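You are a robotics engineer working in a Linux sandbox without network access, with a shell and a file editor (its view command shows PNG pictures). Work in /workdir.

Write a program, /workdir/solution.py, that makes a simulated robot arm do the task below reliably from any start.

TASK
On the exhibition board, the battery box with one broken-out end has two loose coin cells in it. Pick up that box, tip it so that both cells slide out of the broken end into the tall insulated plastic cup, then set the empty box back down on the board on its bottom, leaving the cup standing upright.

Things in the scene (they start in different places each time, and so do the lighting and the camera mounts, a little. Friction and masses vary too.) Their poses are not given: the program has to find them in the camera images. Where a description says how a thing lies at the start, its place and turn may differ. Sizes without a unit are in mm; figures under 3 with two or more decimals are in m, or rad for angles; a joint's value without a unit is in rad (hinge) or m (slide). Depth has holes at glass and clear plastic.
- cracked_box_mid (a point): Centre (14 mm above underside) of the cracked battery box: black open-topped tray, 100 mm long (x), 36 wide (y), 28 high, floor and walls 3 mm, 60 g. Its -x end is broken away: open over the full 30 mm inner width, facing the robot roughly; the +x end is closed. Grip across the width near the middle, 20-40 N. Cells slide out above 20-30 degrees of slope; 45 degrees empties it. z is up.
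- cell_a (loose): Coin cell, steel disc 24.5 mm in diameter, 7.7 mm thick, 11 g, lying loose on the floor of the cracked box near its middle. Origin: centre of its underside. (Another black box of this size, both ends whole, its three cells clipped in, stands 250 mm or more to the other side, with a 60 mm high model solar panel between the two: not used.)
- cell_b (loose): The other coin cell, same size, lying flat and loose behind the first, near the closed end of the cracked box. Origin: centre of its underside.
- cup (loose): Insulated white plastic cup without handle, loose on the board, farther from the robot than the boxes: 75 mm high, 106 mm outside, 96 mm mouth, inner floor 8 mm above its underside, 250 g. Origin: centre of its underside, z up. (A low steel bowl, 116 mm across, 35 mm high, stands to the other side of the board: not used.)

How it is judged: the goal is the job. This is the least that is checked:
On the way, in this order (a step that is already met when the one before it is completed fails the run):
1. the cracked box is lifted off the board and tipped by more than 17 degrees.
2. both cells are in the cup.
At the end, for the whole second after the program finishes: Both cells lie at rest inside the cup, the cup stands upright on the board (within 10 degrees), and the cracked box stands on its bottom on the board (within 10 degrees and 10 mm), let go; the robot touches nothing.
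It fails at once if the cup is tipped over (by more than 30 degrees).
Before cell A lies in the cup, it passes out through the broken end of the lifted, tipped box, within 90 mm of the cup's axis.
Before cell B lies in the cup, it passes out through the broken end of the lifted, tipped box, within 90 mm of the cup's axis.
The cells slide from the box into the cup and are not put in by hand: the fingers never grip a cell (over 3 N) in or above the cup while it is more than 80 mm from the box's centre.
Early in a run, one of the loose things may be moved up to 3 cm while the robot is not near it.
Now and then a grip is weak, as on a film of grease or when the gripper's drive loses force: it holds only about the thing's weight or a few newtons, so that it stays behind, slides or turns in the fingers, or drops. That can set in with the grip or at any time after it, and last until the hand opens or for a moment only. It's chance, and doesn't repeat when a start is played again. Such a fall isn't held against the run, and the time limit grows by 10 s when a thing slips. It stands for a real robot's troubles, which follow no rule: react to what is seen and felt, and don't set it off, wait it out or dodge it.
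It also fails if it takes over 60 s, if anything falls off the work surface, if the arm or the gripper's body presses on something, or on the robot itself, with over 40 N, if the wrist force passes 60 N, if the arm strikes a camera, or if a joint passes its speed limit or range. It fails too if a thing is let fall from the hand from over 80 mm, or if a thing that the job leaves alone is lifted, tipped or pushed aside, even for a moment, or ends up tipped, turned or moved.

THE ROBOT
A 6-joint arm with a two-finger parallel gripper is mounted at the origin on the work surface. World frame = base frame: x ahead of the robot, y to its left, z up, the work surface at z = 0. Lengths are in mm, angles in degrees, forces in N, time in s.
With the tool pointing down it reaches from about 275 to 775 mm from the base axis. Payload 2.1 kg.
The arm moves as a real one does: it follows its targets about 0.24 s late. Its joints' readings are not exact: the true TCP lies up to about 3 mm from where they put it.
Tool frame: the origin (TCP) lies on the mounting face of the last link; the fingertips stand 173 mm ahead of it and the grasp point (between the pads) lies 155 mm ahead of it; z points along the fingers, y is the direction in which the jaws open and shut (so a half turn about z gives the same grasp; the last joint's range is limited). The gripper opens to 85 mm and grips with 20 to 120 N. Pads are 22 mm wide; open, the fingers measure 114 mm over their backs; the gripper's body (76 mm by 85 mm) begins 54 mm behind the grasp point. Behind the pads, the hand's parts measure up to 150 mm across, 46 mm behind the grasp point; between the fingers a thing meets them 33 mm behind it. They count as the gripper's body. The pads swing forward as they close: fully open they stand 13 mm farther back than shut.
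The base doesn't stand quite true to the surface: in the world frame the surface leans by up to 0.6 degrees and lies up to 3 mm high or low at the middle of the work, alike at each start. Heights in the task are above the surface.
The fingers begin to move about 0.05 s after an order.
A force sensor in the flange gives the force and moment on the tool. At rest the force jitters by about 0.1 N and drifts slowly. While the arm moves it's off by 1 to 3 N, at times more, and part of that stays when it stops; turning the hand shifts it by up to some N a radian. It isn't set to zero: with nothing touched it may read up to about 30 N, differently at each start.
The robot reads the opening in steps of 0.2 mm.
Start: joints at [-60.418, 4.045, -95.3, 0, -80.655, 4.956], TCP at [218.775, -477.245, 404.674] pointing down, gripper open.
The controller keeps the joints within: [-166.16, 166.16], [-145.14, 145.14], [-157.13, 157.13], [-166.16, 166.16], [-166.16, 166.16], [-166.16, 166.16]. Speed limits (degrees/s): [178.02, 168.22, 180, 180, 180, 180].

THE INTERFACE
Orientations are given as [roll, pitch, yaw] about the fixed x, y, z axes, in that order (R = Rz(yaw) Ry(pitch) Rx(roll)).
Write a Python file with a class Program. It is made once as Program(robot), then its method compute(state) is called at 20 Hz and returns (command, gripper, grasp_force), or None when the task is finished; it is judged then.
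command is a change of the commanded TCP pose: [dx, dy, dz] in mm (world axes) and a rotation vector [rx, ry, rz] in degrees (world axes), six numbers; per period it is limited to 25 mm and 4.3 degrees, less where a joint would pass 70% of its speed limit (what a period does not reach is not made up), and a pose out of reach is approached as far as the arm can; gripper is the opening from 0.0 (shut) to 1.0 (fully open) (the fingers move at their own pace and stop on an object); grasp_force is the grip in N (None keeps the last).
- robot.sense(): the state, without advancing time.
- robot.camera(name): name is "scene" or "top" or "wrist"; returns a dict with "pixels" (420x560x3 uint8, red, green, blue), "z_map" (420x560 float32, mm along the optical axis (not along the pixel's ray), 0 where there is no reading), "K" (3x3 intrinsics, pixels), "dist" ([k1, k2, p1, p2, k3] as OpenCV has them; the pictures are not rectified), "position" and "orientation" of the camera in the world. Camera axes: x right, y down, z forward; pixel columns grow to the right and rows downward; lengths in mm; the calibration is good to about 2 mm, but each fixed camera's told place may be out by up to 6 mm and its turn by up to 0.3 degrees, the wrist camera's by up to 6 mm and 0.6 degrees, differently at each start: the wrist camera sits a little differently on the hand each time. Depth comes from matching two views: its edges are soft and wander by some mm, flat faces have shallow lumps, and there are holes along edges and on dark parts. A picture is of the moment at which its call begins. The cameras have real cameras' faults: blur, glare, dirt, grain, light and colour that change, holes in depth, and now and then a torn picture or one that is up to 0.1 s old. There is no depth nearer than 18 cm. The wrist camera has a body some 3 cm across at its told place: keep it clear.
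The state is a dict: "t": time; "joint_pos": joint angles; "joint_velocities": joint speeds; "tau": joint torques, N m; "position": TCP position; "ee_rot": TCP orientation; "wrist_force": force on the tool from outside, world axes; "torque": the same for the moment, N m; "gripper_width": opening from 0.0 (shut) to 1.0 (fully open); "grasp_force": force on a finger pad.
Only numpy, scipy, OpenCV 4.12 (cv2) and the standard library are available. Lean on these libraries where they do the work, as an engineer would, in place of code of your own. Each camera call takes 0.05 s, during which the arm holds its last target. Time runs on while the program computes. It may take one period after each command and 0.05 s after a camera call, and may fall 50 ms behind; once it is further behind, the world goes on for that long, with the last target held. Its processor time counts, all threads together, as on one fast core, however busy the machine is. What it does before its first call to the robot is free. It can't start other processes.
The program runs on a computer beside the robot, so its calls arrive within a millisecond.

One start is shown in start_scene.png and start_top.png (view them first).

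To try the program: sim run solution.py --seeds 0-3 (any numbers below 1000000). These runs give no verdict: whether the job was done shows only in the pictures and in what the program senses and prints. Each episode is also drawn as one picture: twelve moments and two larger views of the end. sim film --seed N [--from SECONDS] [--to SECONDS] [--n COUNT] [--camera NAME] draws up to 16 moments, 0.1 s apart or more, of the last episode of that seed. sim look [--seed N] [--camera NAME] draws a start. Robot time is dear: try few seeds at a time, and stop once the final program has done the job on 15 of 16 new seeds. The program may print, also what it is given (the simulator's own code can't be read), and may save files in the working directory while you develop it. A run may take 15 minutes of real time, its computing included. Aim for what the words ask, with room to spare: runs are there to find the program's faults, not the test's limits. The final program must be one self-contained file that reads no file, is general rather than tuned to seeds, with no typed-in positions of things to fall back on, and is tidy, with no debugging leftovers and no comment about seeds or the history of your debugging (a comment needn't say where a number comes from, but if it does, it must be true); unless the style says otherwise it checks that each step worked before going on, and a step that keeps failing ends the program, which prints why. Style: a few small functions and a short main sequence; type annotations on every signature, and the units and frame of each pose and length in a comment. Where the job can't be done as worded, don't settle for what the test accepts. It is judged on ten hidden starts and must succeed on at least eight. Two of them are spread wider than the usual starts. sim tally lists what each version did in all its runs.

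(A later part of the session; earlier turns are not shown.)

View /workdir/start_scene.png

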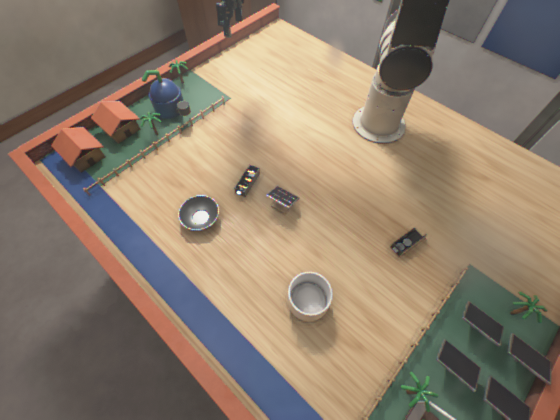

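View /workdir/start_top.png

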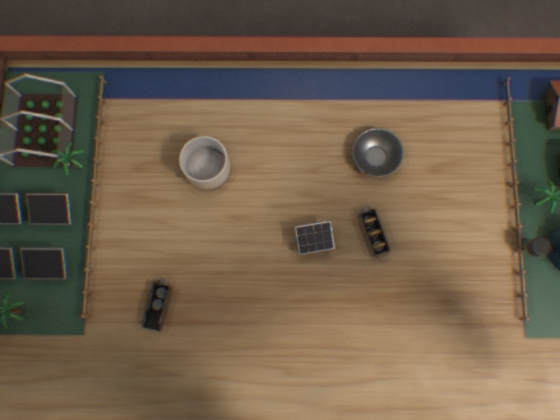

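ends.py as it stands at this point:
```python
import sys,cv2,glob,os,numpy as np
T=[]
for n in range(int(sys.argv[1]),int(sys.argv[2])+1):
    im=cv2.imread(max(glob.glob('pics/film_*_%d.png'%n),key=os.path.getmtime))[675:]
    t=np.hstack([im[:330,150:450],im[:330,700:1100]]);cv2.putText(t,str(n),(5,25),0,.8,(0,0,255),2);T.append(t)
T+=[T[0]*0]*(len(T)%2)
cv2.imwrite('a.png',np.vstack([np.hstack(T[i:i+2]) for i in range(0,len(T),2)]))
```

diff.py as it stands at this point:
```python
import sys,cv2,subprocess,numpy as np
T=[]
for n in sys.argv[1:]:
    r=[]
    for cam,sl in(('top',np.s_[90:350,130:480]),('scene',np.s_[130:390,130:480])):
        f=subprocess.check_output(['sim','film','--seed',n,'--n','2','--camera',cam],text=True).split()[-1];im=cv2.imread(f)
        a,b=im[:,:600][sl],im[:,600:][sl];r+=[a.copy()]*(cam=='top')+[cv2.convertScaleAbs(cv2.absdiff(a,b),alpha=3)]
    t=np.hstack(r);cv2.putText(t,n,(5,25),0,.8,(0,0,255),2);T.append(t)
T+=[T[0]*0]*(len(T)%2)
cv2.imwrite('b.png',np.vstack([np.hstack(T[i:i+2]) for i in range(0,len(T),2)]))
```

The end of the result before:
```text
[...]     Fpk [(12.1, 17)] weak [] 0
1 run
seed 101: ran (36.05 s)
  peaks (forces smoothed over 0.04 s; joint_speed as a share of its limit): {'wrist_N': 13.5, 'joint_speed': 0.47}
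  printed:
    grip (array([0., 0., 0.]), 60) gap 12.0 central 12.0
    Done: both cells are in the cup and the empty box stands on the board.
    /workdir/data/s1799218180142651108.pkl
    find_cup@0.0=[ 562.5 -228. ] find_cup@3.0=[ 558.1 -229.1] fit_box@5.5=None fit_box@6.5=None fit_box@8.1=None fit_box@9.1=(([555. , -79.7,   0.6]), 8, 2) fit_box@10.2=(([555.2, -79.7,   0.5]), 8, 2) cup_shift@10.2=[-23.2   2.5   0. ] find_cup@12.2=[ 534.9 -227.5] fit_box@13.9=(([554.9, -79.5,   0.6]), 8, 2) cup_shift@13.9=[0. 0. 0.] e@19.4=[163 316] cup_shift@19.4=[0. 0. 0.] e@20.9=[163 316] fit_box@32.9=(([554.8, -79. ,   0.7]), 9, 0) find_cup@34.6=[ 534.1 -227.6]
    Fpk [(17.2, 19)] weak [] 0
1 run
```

```bash
cd /workdir; sim run solution.py --seeds 200-207 | grep -v -e drawn -e printed; python3 ends.py 200 207; python3 diff.py $(seq 200 207)
```

View /workdir/a.png

View /workdir/b.png

```text
seed 200: ran (32.4 s)
  peaks (forces smoothed over 0.04 s; joint_speed as a share of its limit): {'wrist_N': 13.41, 'joint_speed': 0.42}
    Done: both cells are in the cup and the empty box stands on the board.
seed 201: ran (32.5 s)
  peaks (forces smoothed over 0.04 s; joint_speed as a share of its limit): {'wrist_N': 14.34, 'joint_speed': 0.45}
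    Done: both cells are in the cup and the empty box stands on the board.
seed 202: ran (35.55 s)
  peaks (forces smoothed over 0.04 s; joint_speed as a share of its limit): {'wrist_N': 13.99, 'joint_speed': 0.46}
    Done: both cells are in the cup and the empty box stands on the board.
seed 203: ran (32.8 s)
  peaks (forces smoothed over 0.04 s; joint_speed as a share of its limit): {'wrist_N': 13.59, 'joint_speed': 0.44}
    Done: both cells are in the cup and the empty box stands on the board.
seed 204: ran (32.75 s)
  peaks (forces smoothed over 0.04 s; joint_speed as a share of its limit): {'wrist_N': 13.93, 'joint_speed': 0.44}
    Done: both cells are in the cup and the empty box stands on the board.
seed 205: ran (32.35 s)
  peaks (forces smoothed over 0.04 s; joint_speed as a share of its limit): {'wrist_N': 11.11, 'joint_speed': 0.44}
    Done: both cells are in the cup and the empty box stands on the board.
seed 206: ran (32.9 s)
  peaks (forces smoothed over 0.04 s; joint_speed as a share of its limit): {'wrist_N': 14.3, 'joint_speed': 0.44}
    Done: both cells are in the cup and the empty box stands on the board.
seed 207: ran (34.85 s)
  peaks (forces smoothed over 0.04 s; joint_speed as a share of its limit): {'wrist_N': 12.29, 'joint_speed': 0.49}
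    Done: both cells are in the cup and the empty box stands on the board.
8 run
```

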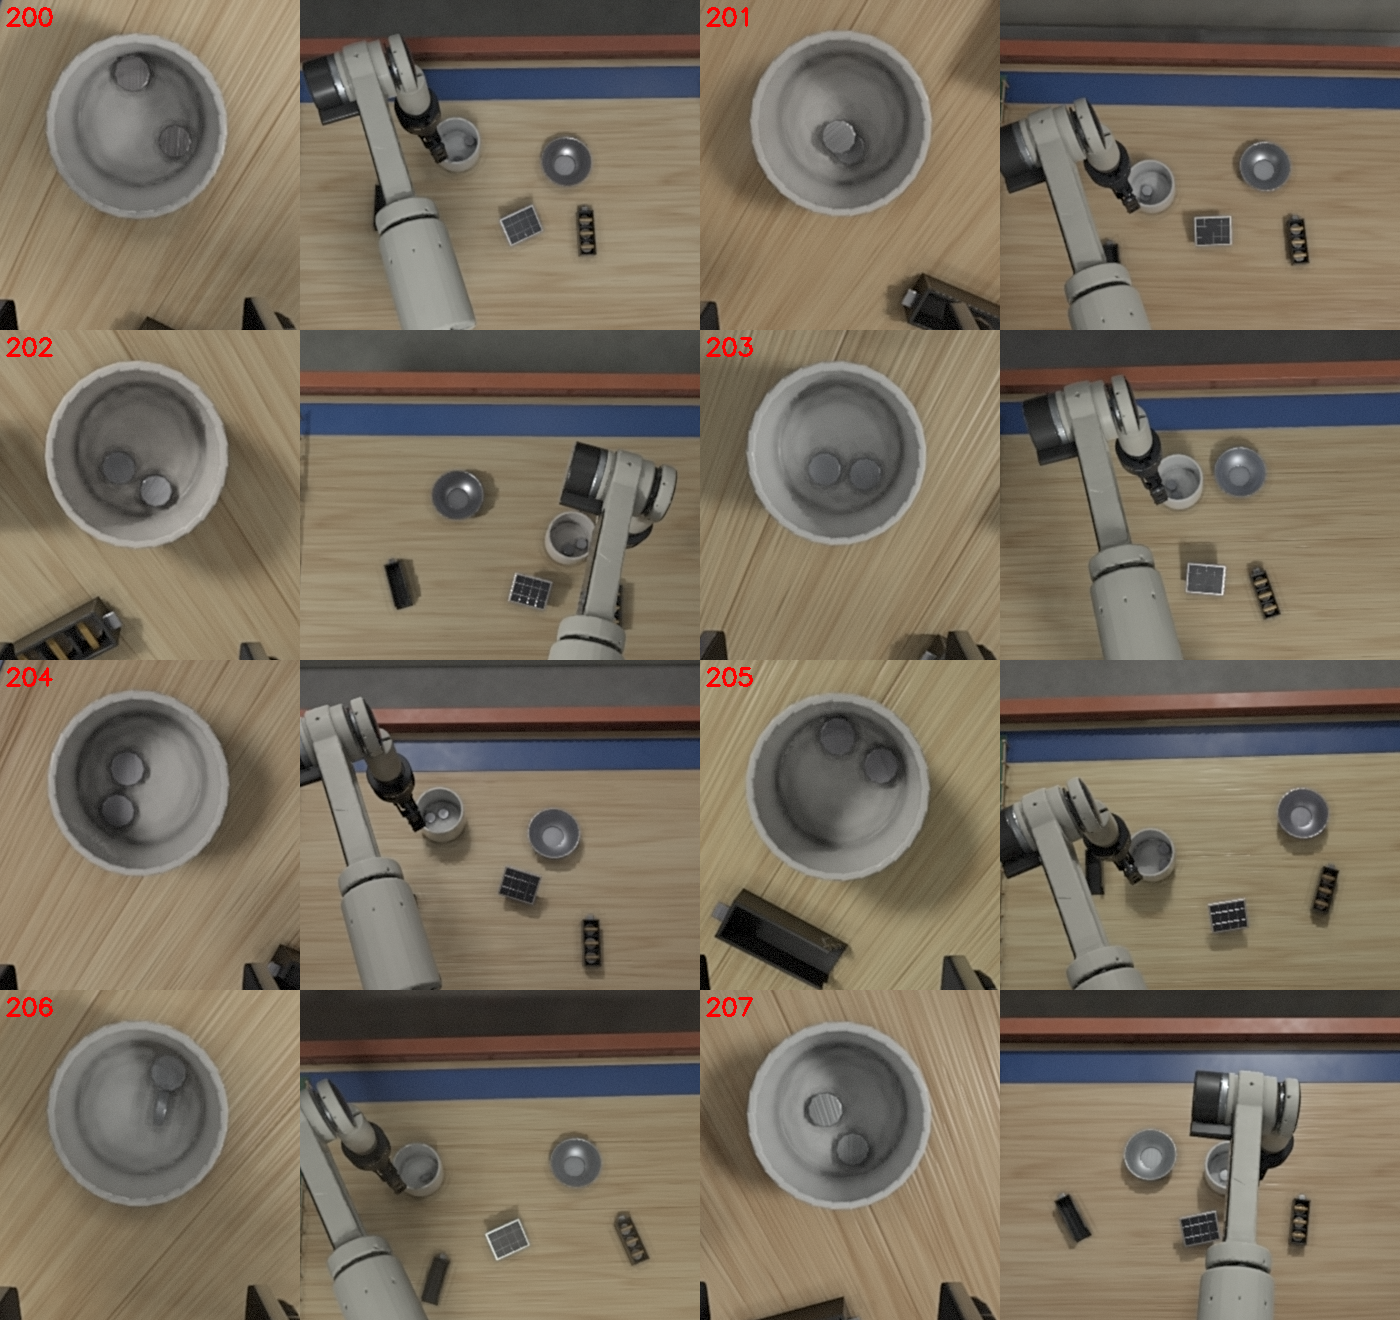

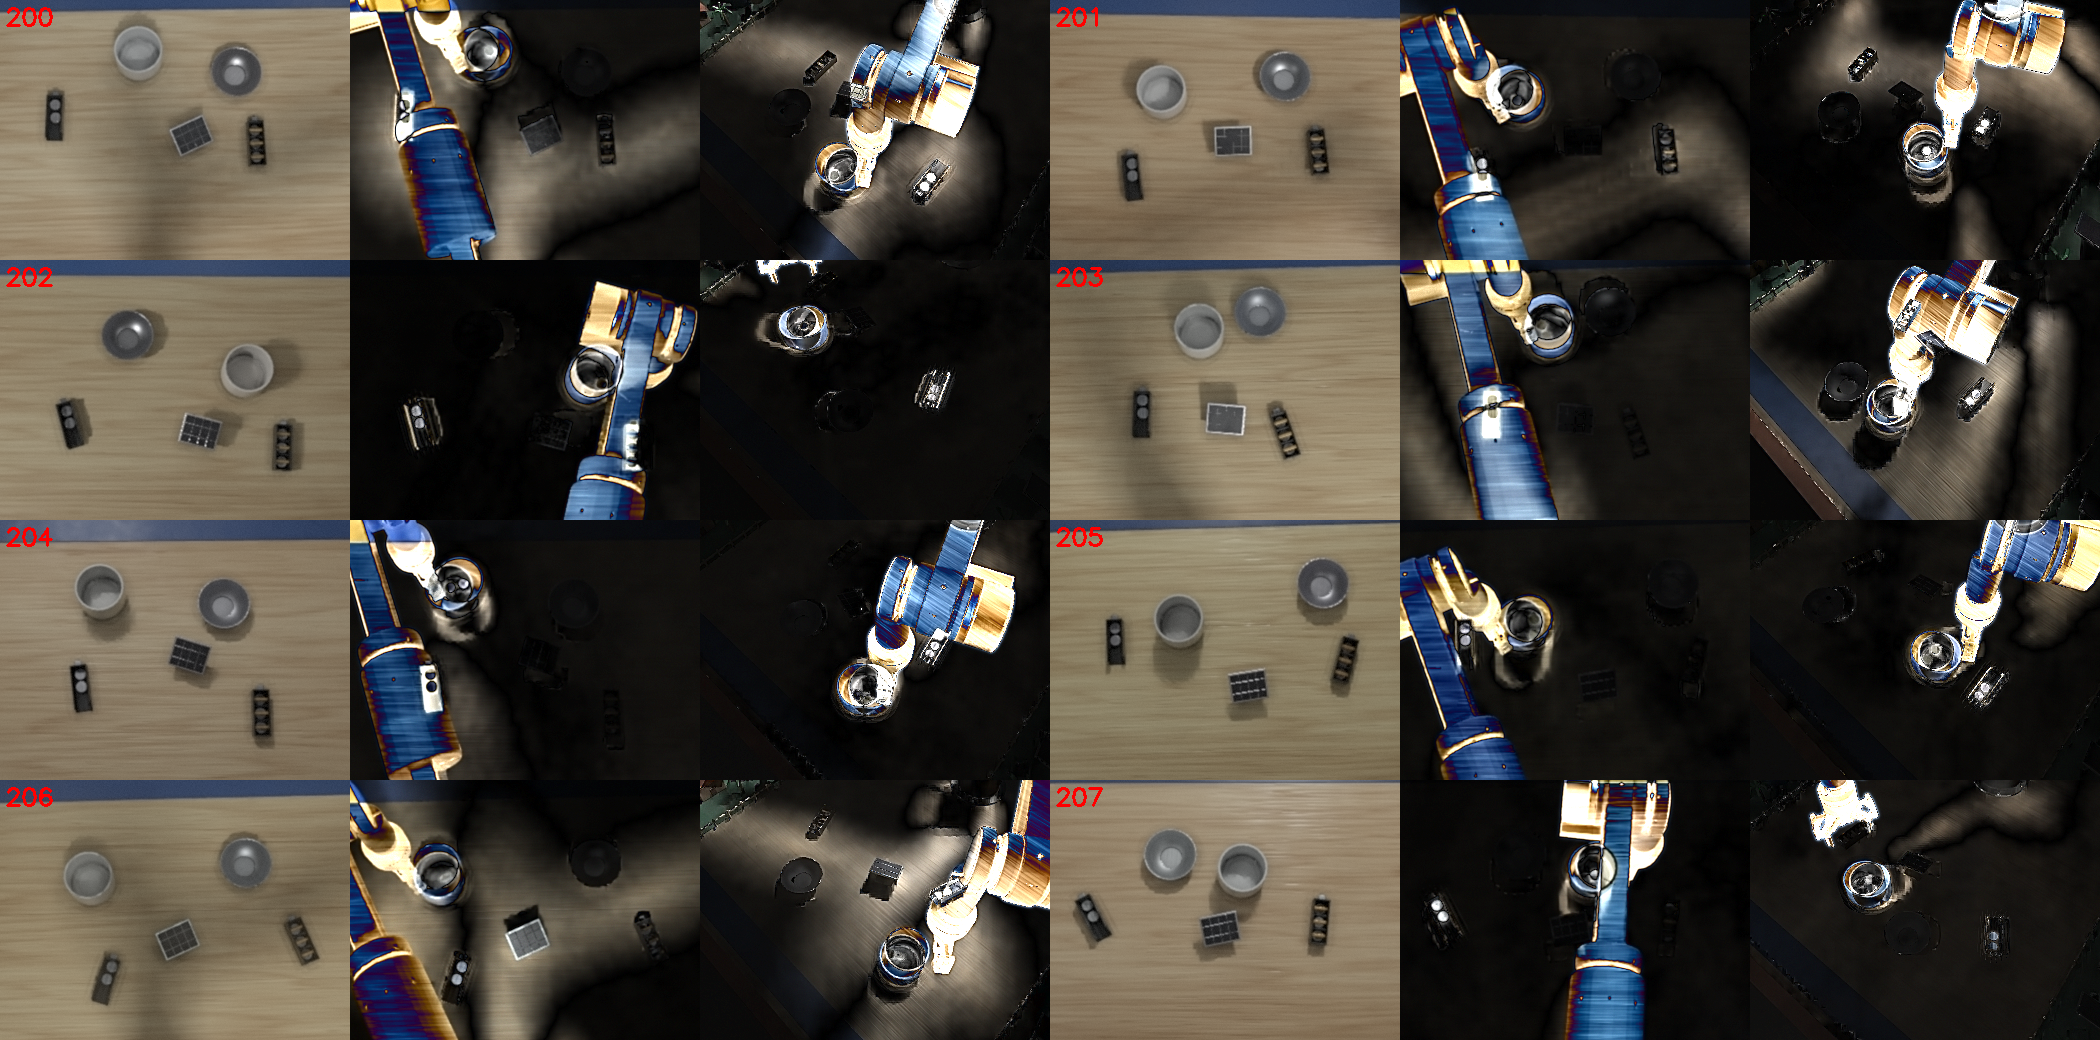

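```bash
cd /workdir; sim run solution.py --seeds 208-215 | grep -v -e drawn -e printed; python3 ends.py 208 215; python3 diff.py $(seq 208 215); sim tally | tail -20
```

View /workdir/a.png

View /workdir/b.png

```text
seed 208: ran (39.15 s)
  peaks (forces smoothed over 0.04 s; joint_speed as a share of its limit): {'wrist_N': 10.61, 'joint_speed': 0.42}
    Done: both cells are in the cup and the empty box stands on the board.
seed 209: ran (32.5 s)
  peaks (forces smoothed over 0.04 s; joint_speed as a share of its limit): {'wrist_N': 13.4, 'joint_speed': 0.44}
    Done: both cells are in the cup and the empty box stands on the board.
seed 210: ran (35.1 s)
  peaks (forces smoothed over 0.04 s; joint_speed as a share of its limit): {'wrist_N': 14.42, 'joint_speed': 0.45}
    Done: both cells are in the cup and the empty box stands on the board.
seed 211: ran (35.8 s)
  peaks (forces smoothed over 0.04 s; joint_speed as a share of its limit): {'wrist_N': 11.6, 'joint_speed': 0.44}
    Done: both cells are in the cup and the empty box stands on the board.
seed 212: ran (36.4 s)
  peaks (forces smoothed over 0.04 s; joint_speed as a share of its limit): {'wrist_N': 14.44, 'joint_speed': 0.43}
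    Done: both cells are in the cup and the empty box stands on the board.
seed 213: ran (35.15 s)
  peaks (forces smoothed over 0.04 s; joint_speed as a share of its limit): {'wrist_N': 14.62, 'joint_speed': 0.49}
    Done: both cells are in the cup and the empty box stands on the board.
seed 214: ran (32.95 s)
  peaks (forces smoothed over 0.04 s; joint_speed as a share of its limit): {'wrist_N': 13.79, 'joint_speed': 0.49}
    Done: both cells are in the cup and the empty box stands on the board.
seed 215: ran (10.9 s)
  peaks (forces smoothed over 0.04 s; joint_speed as a share of its limit): {'wrist_N': 0.67, 'joint_speed': 0.4}
    Stopped: there is no room for the fingers beside the box.
8 run
version 1, grab.py: 8 runs, on seeds 0-7; peak wrist force 0 N, highest fall 0 mm, largest shift of a thing to be left alone 0 mm
version 2, ex.py: 4 runs, on seeds 8-11; peak wrist force 1 N, highest fall 0 mm, largest shift of a thing to be left alone 0 mm
version 3, dev.py: 4 runs, on seeds 0-3; peak wrist force 21 N, highest fall 44 mm, largest shift of a thing to be left alone 0 mm
version 4, dev.py: 8 runs, on seeds 4-11; peak wrist force 45 N, highest fall 1 mm, largest shift of a thing to be left alone 0 mm
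version 5, dev.py: 2 runs, on seeds 7-8; peak wrist force 22 N, highest fall 38 mm, largest shift of a thing to be left alone 0 mm
version 6, dev.py: 6 runs, on seeds 20-25; peak wrist force 14 N, highest fall 55 mm, largest shift of a thing to be left alone 0 mm
version 7, dev.py: 6 runs, on seeds 26-31; peak wrist force 14 N, highest fall 54 mm, largest shift of a thing to be left alone 0 mm
version 8, dev.py: 6 runs, on seeds 32-37; peak wrist force 27 N, highest fall 81 mm, largest shift of a thing to be left alone 1 mm
version 9, solution.py: 8 runs, on seeds 100-107; peak wrist force 20 N, highest fall 53 mm, largest shift of a thing to be left alone 2 mm
version 10, dev.py: 3 runs, on seeds 11,101,106; peak wrist force 15 N, highest fall 54 mm, largest shift of a thing to be left alone 0 mm
version 11, dev.py: 2 runs, on seeds 101,106; peak wrist force 15 N, highest fall 52 mm, largest shift of a thing to be left alone 0 mm
version 12, solution.py as it stands: 16 runs, on seeds 200-215; peak wrist force 15 N, highest fall 53 mm, largest shift of a thing to be left alone 0 mm
```

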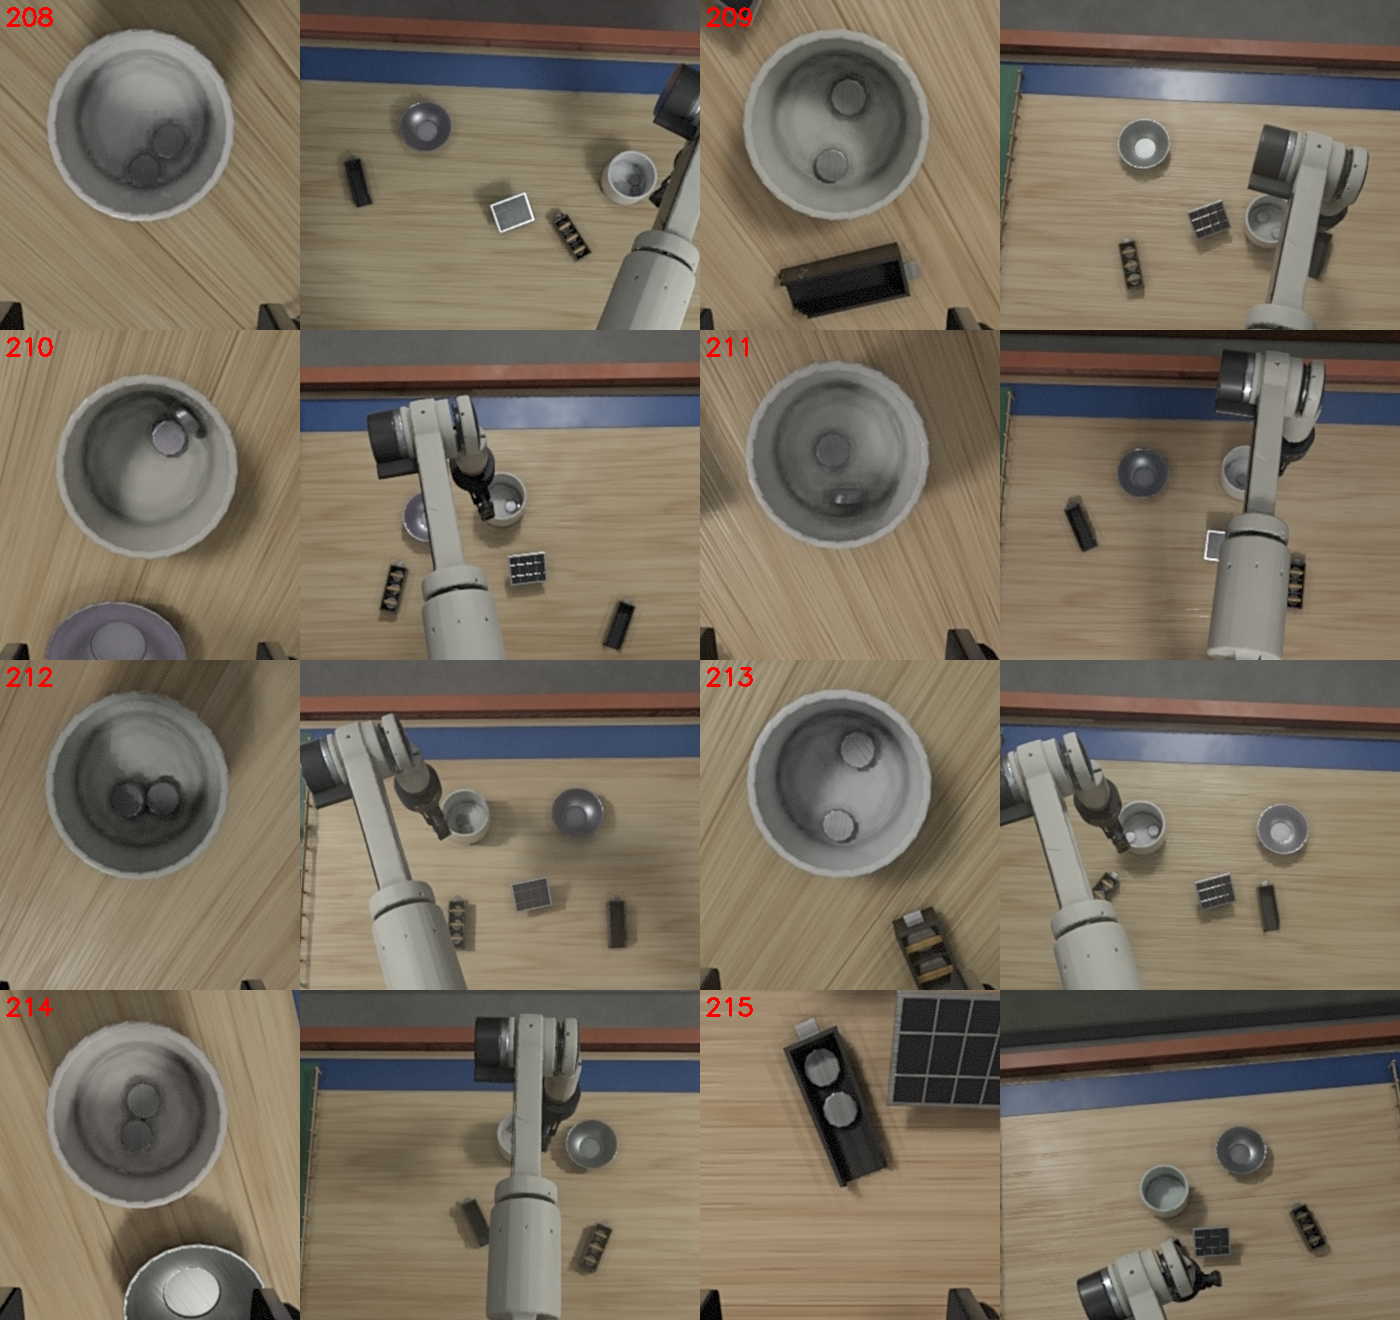

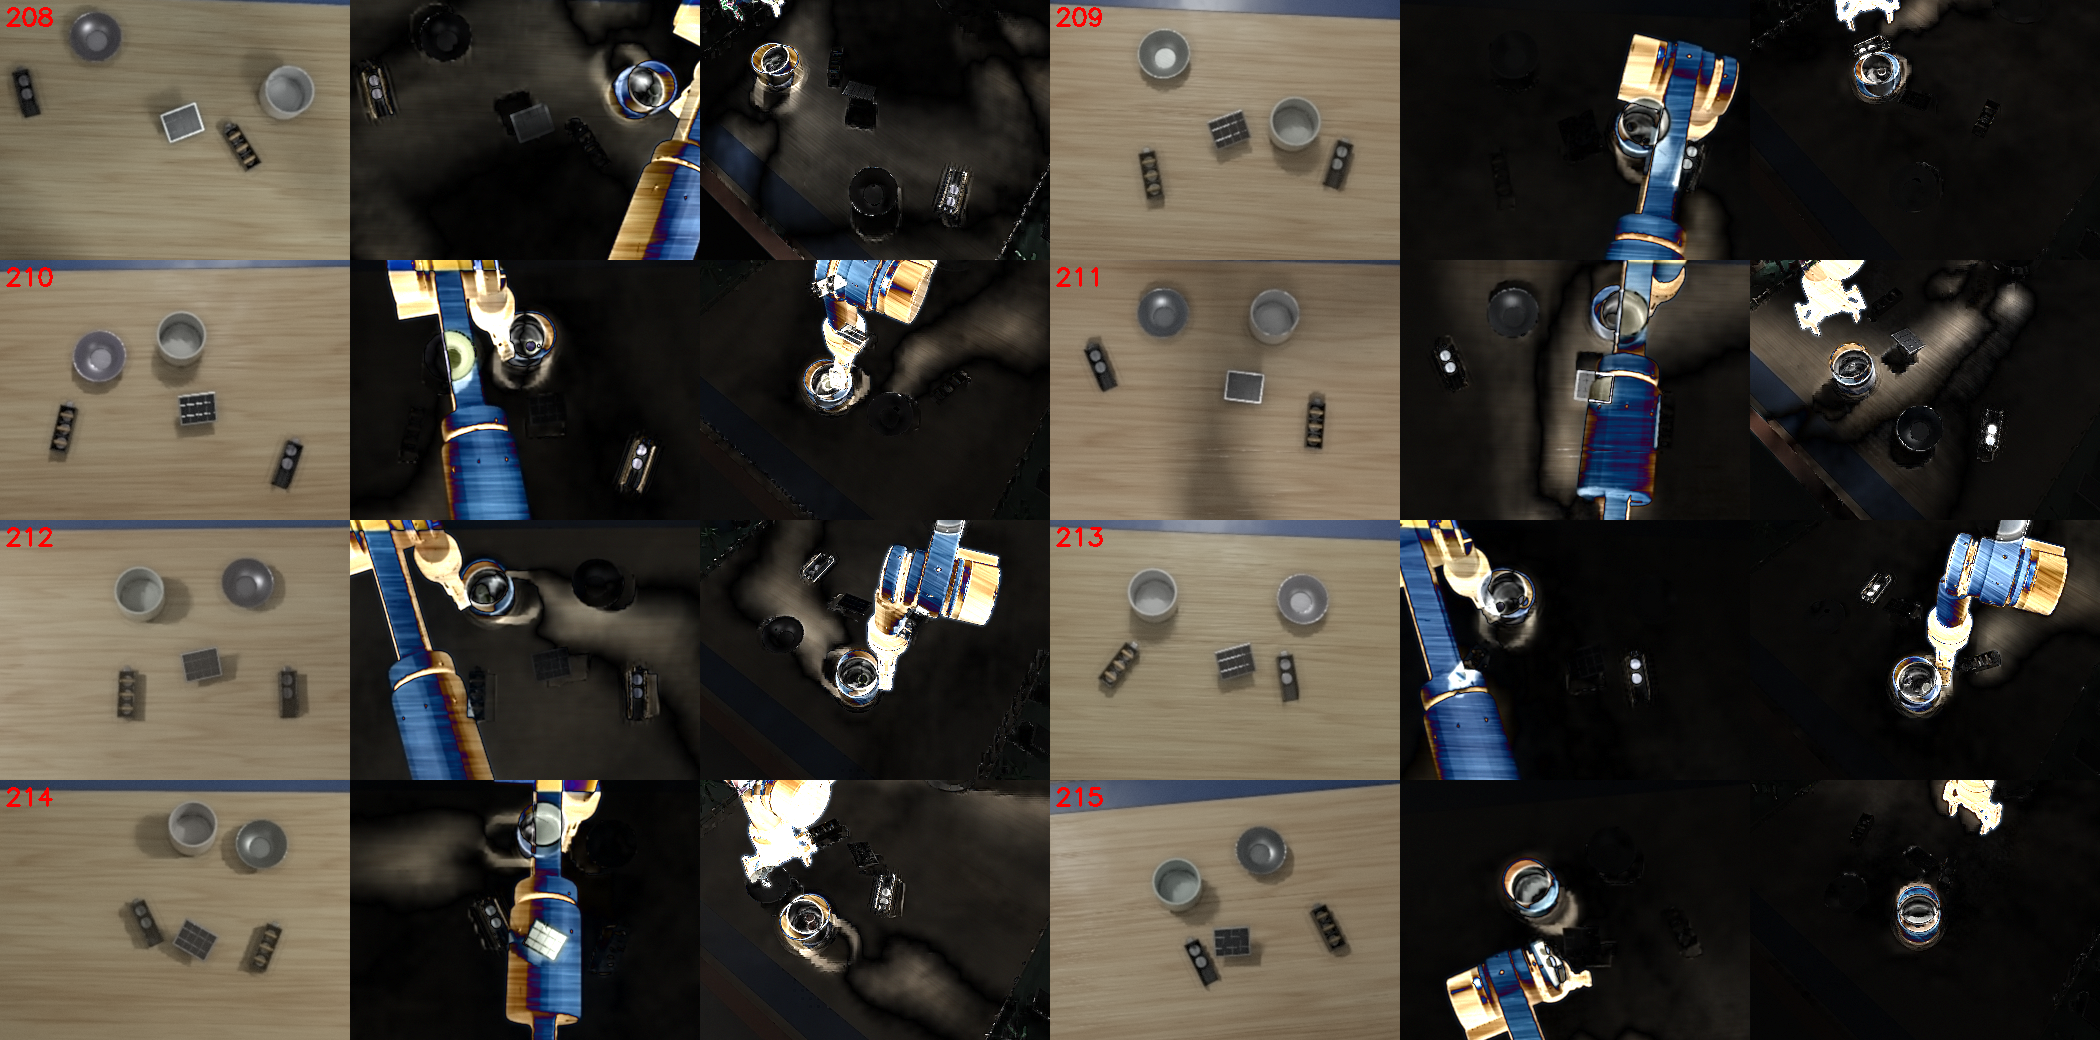

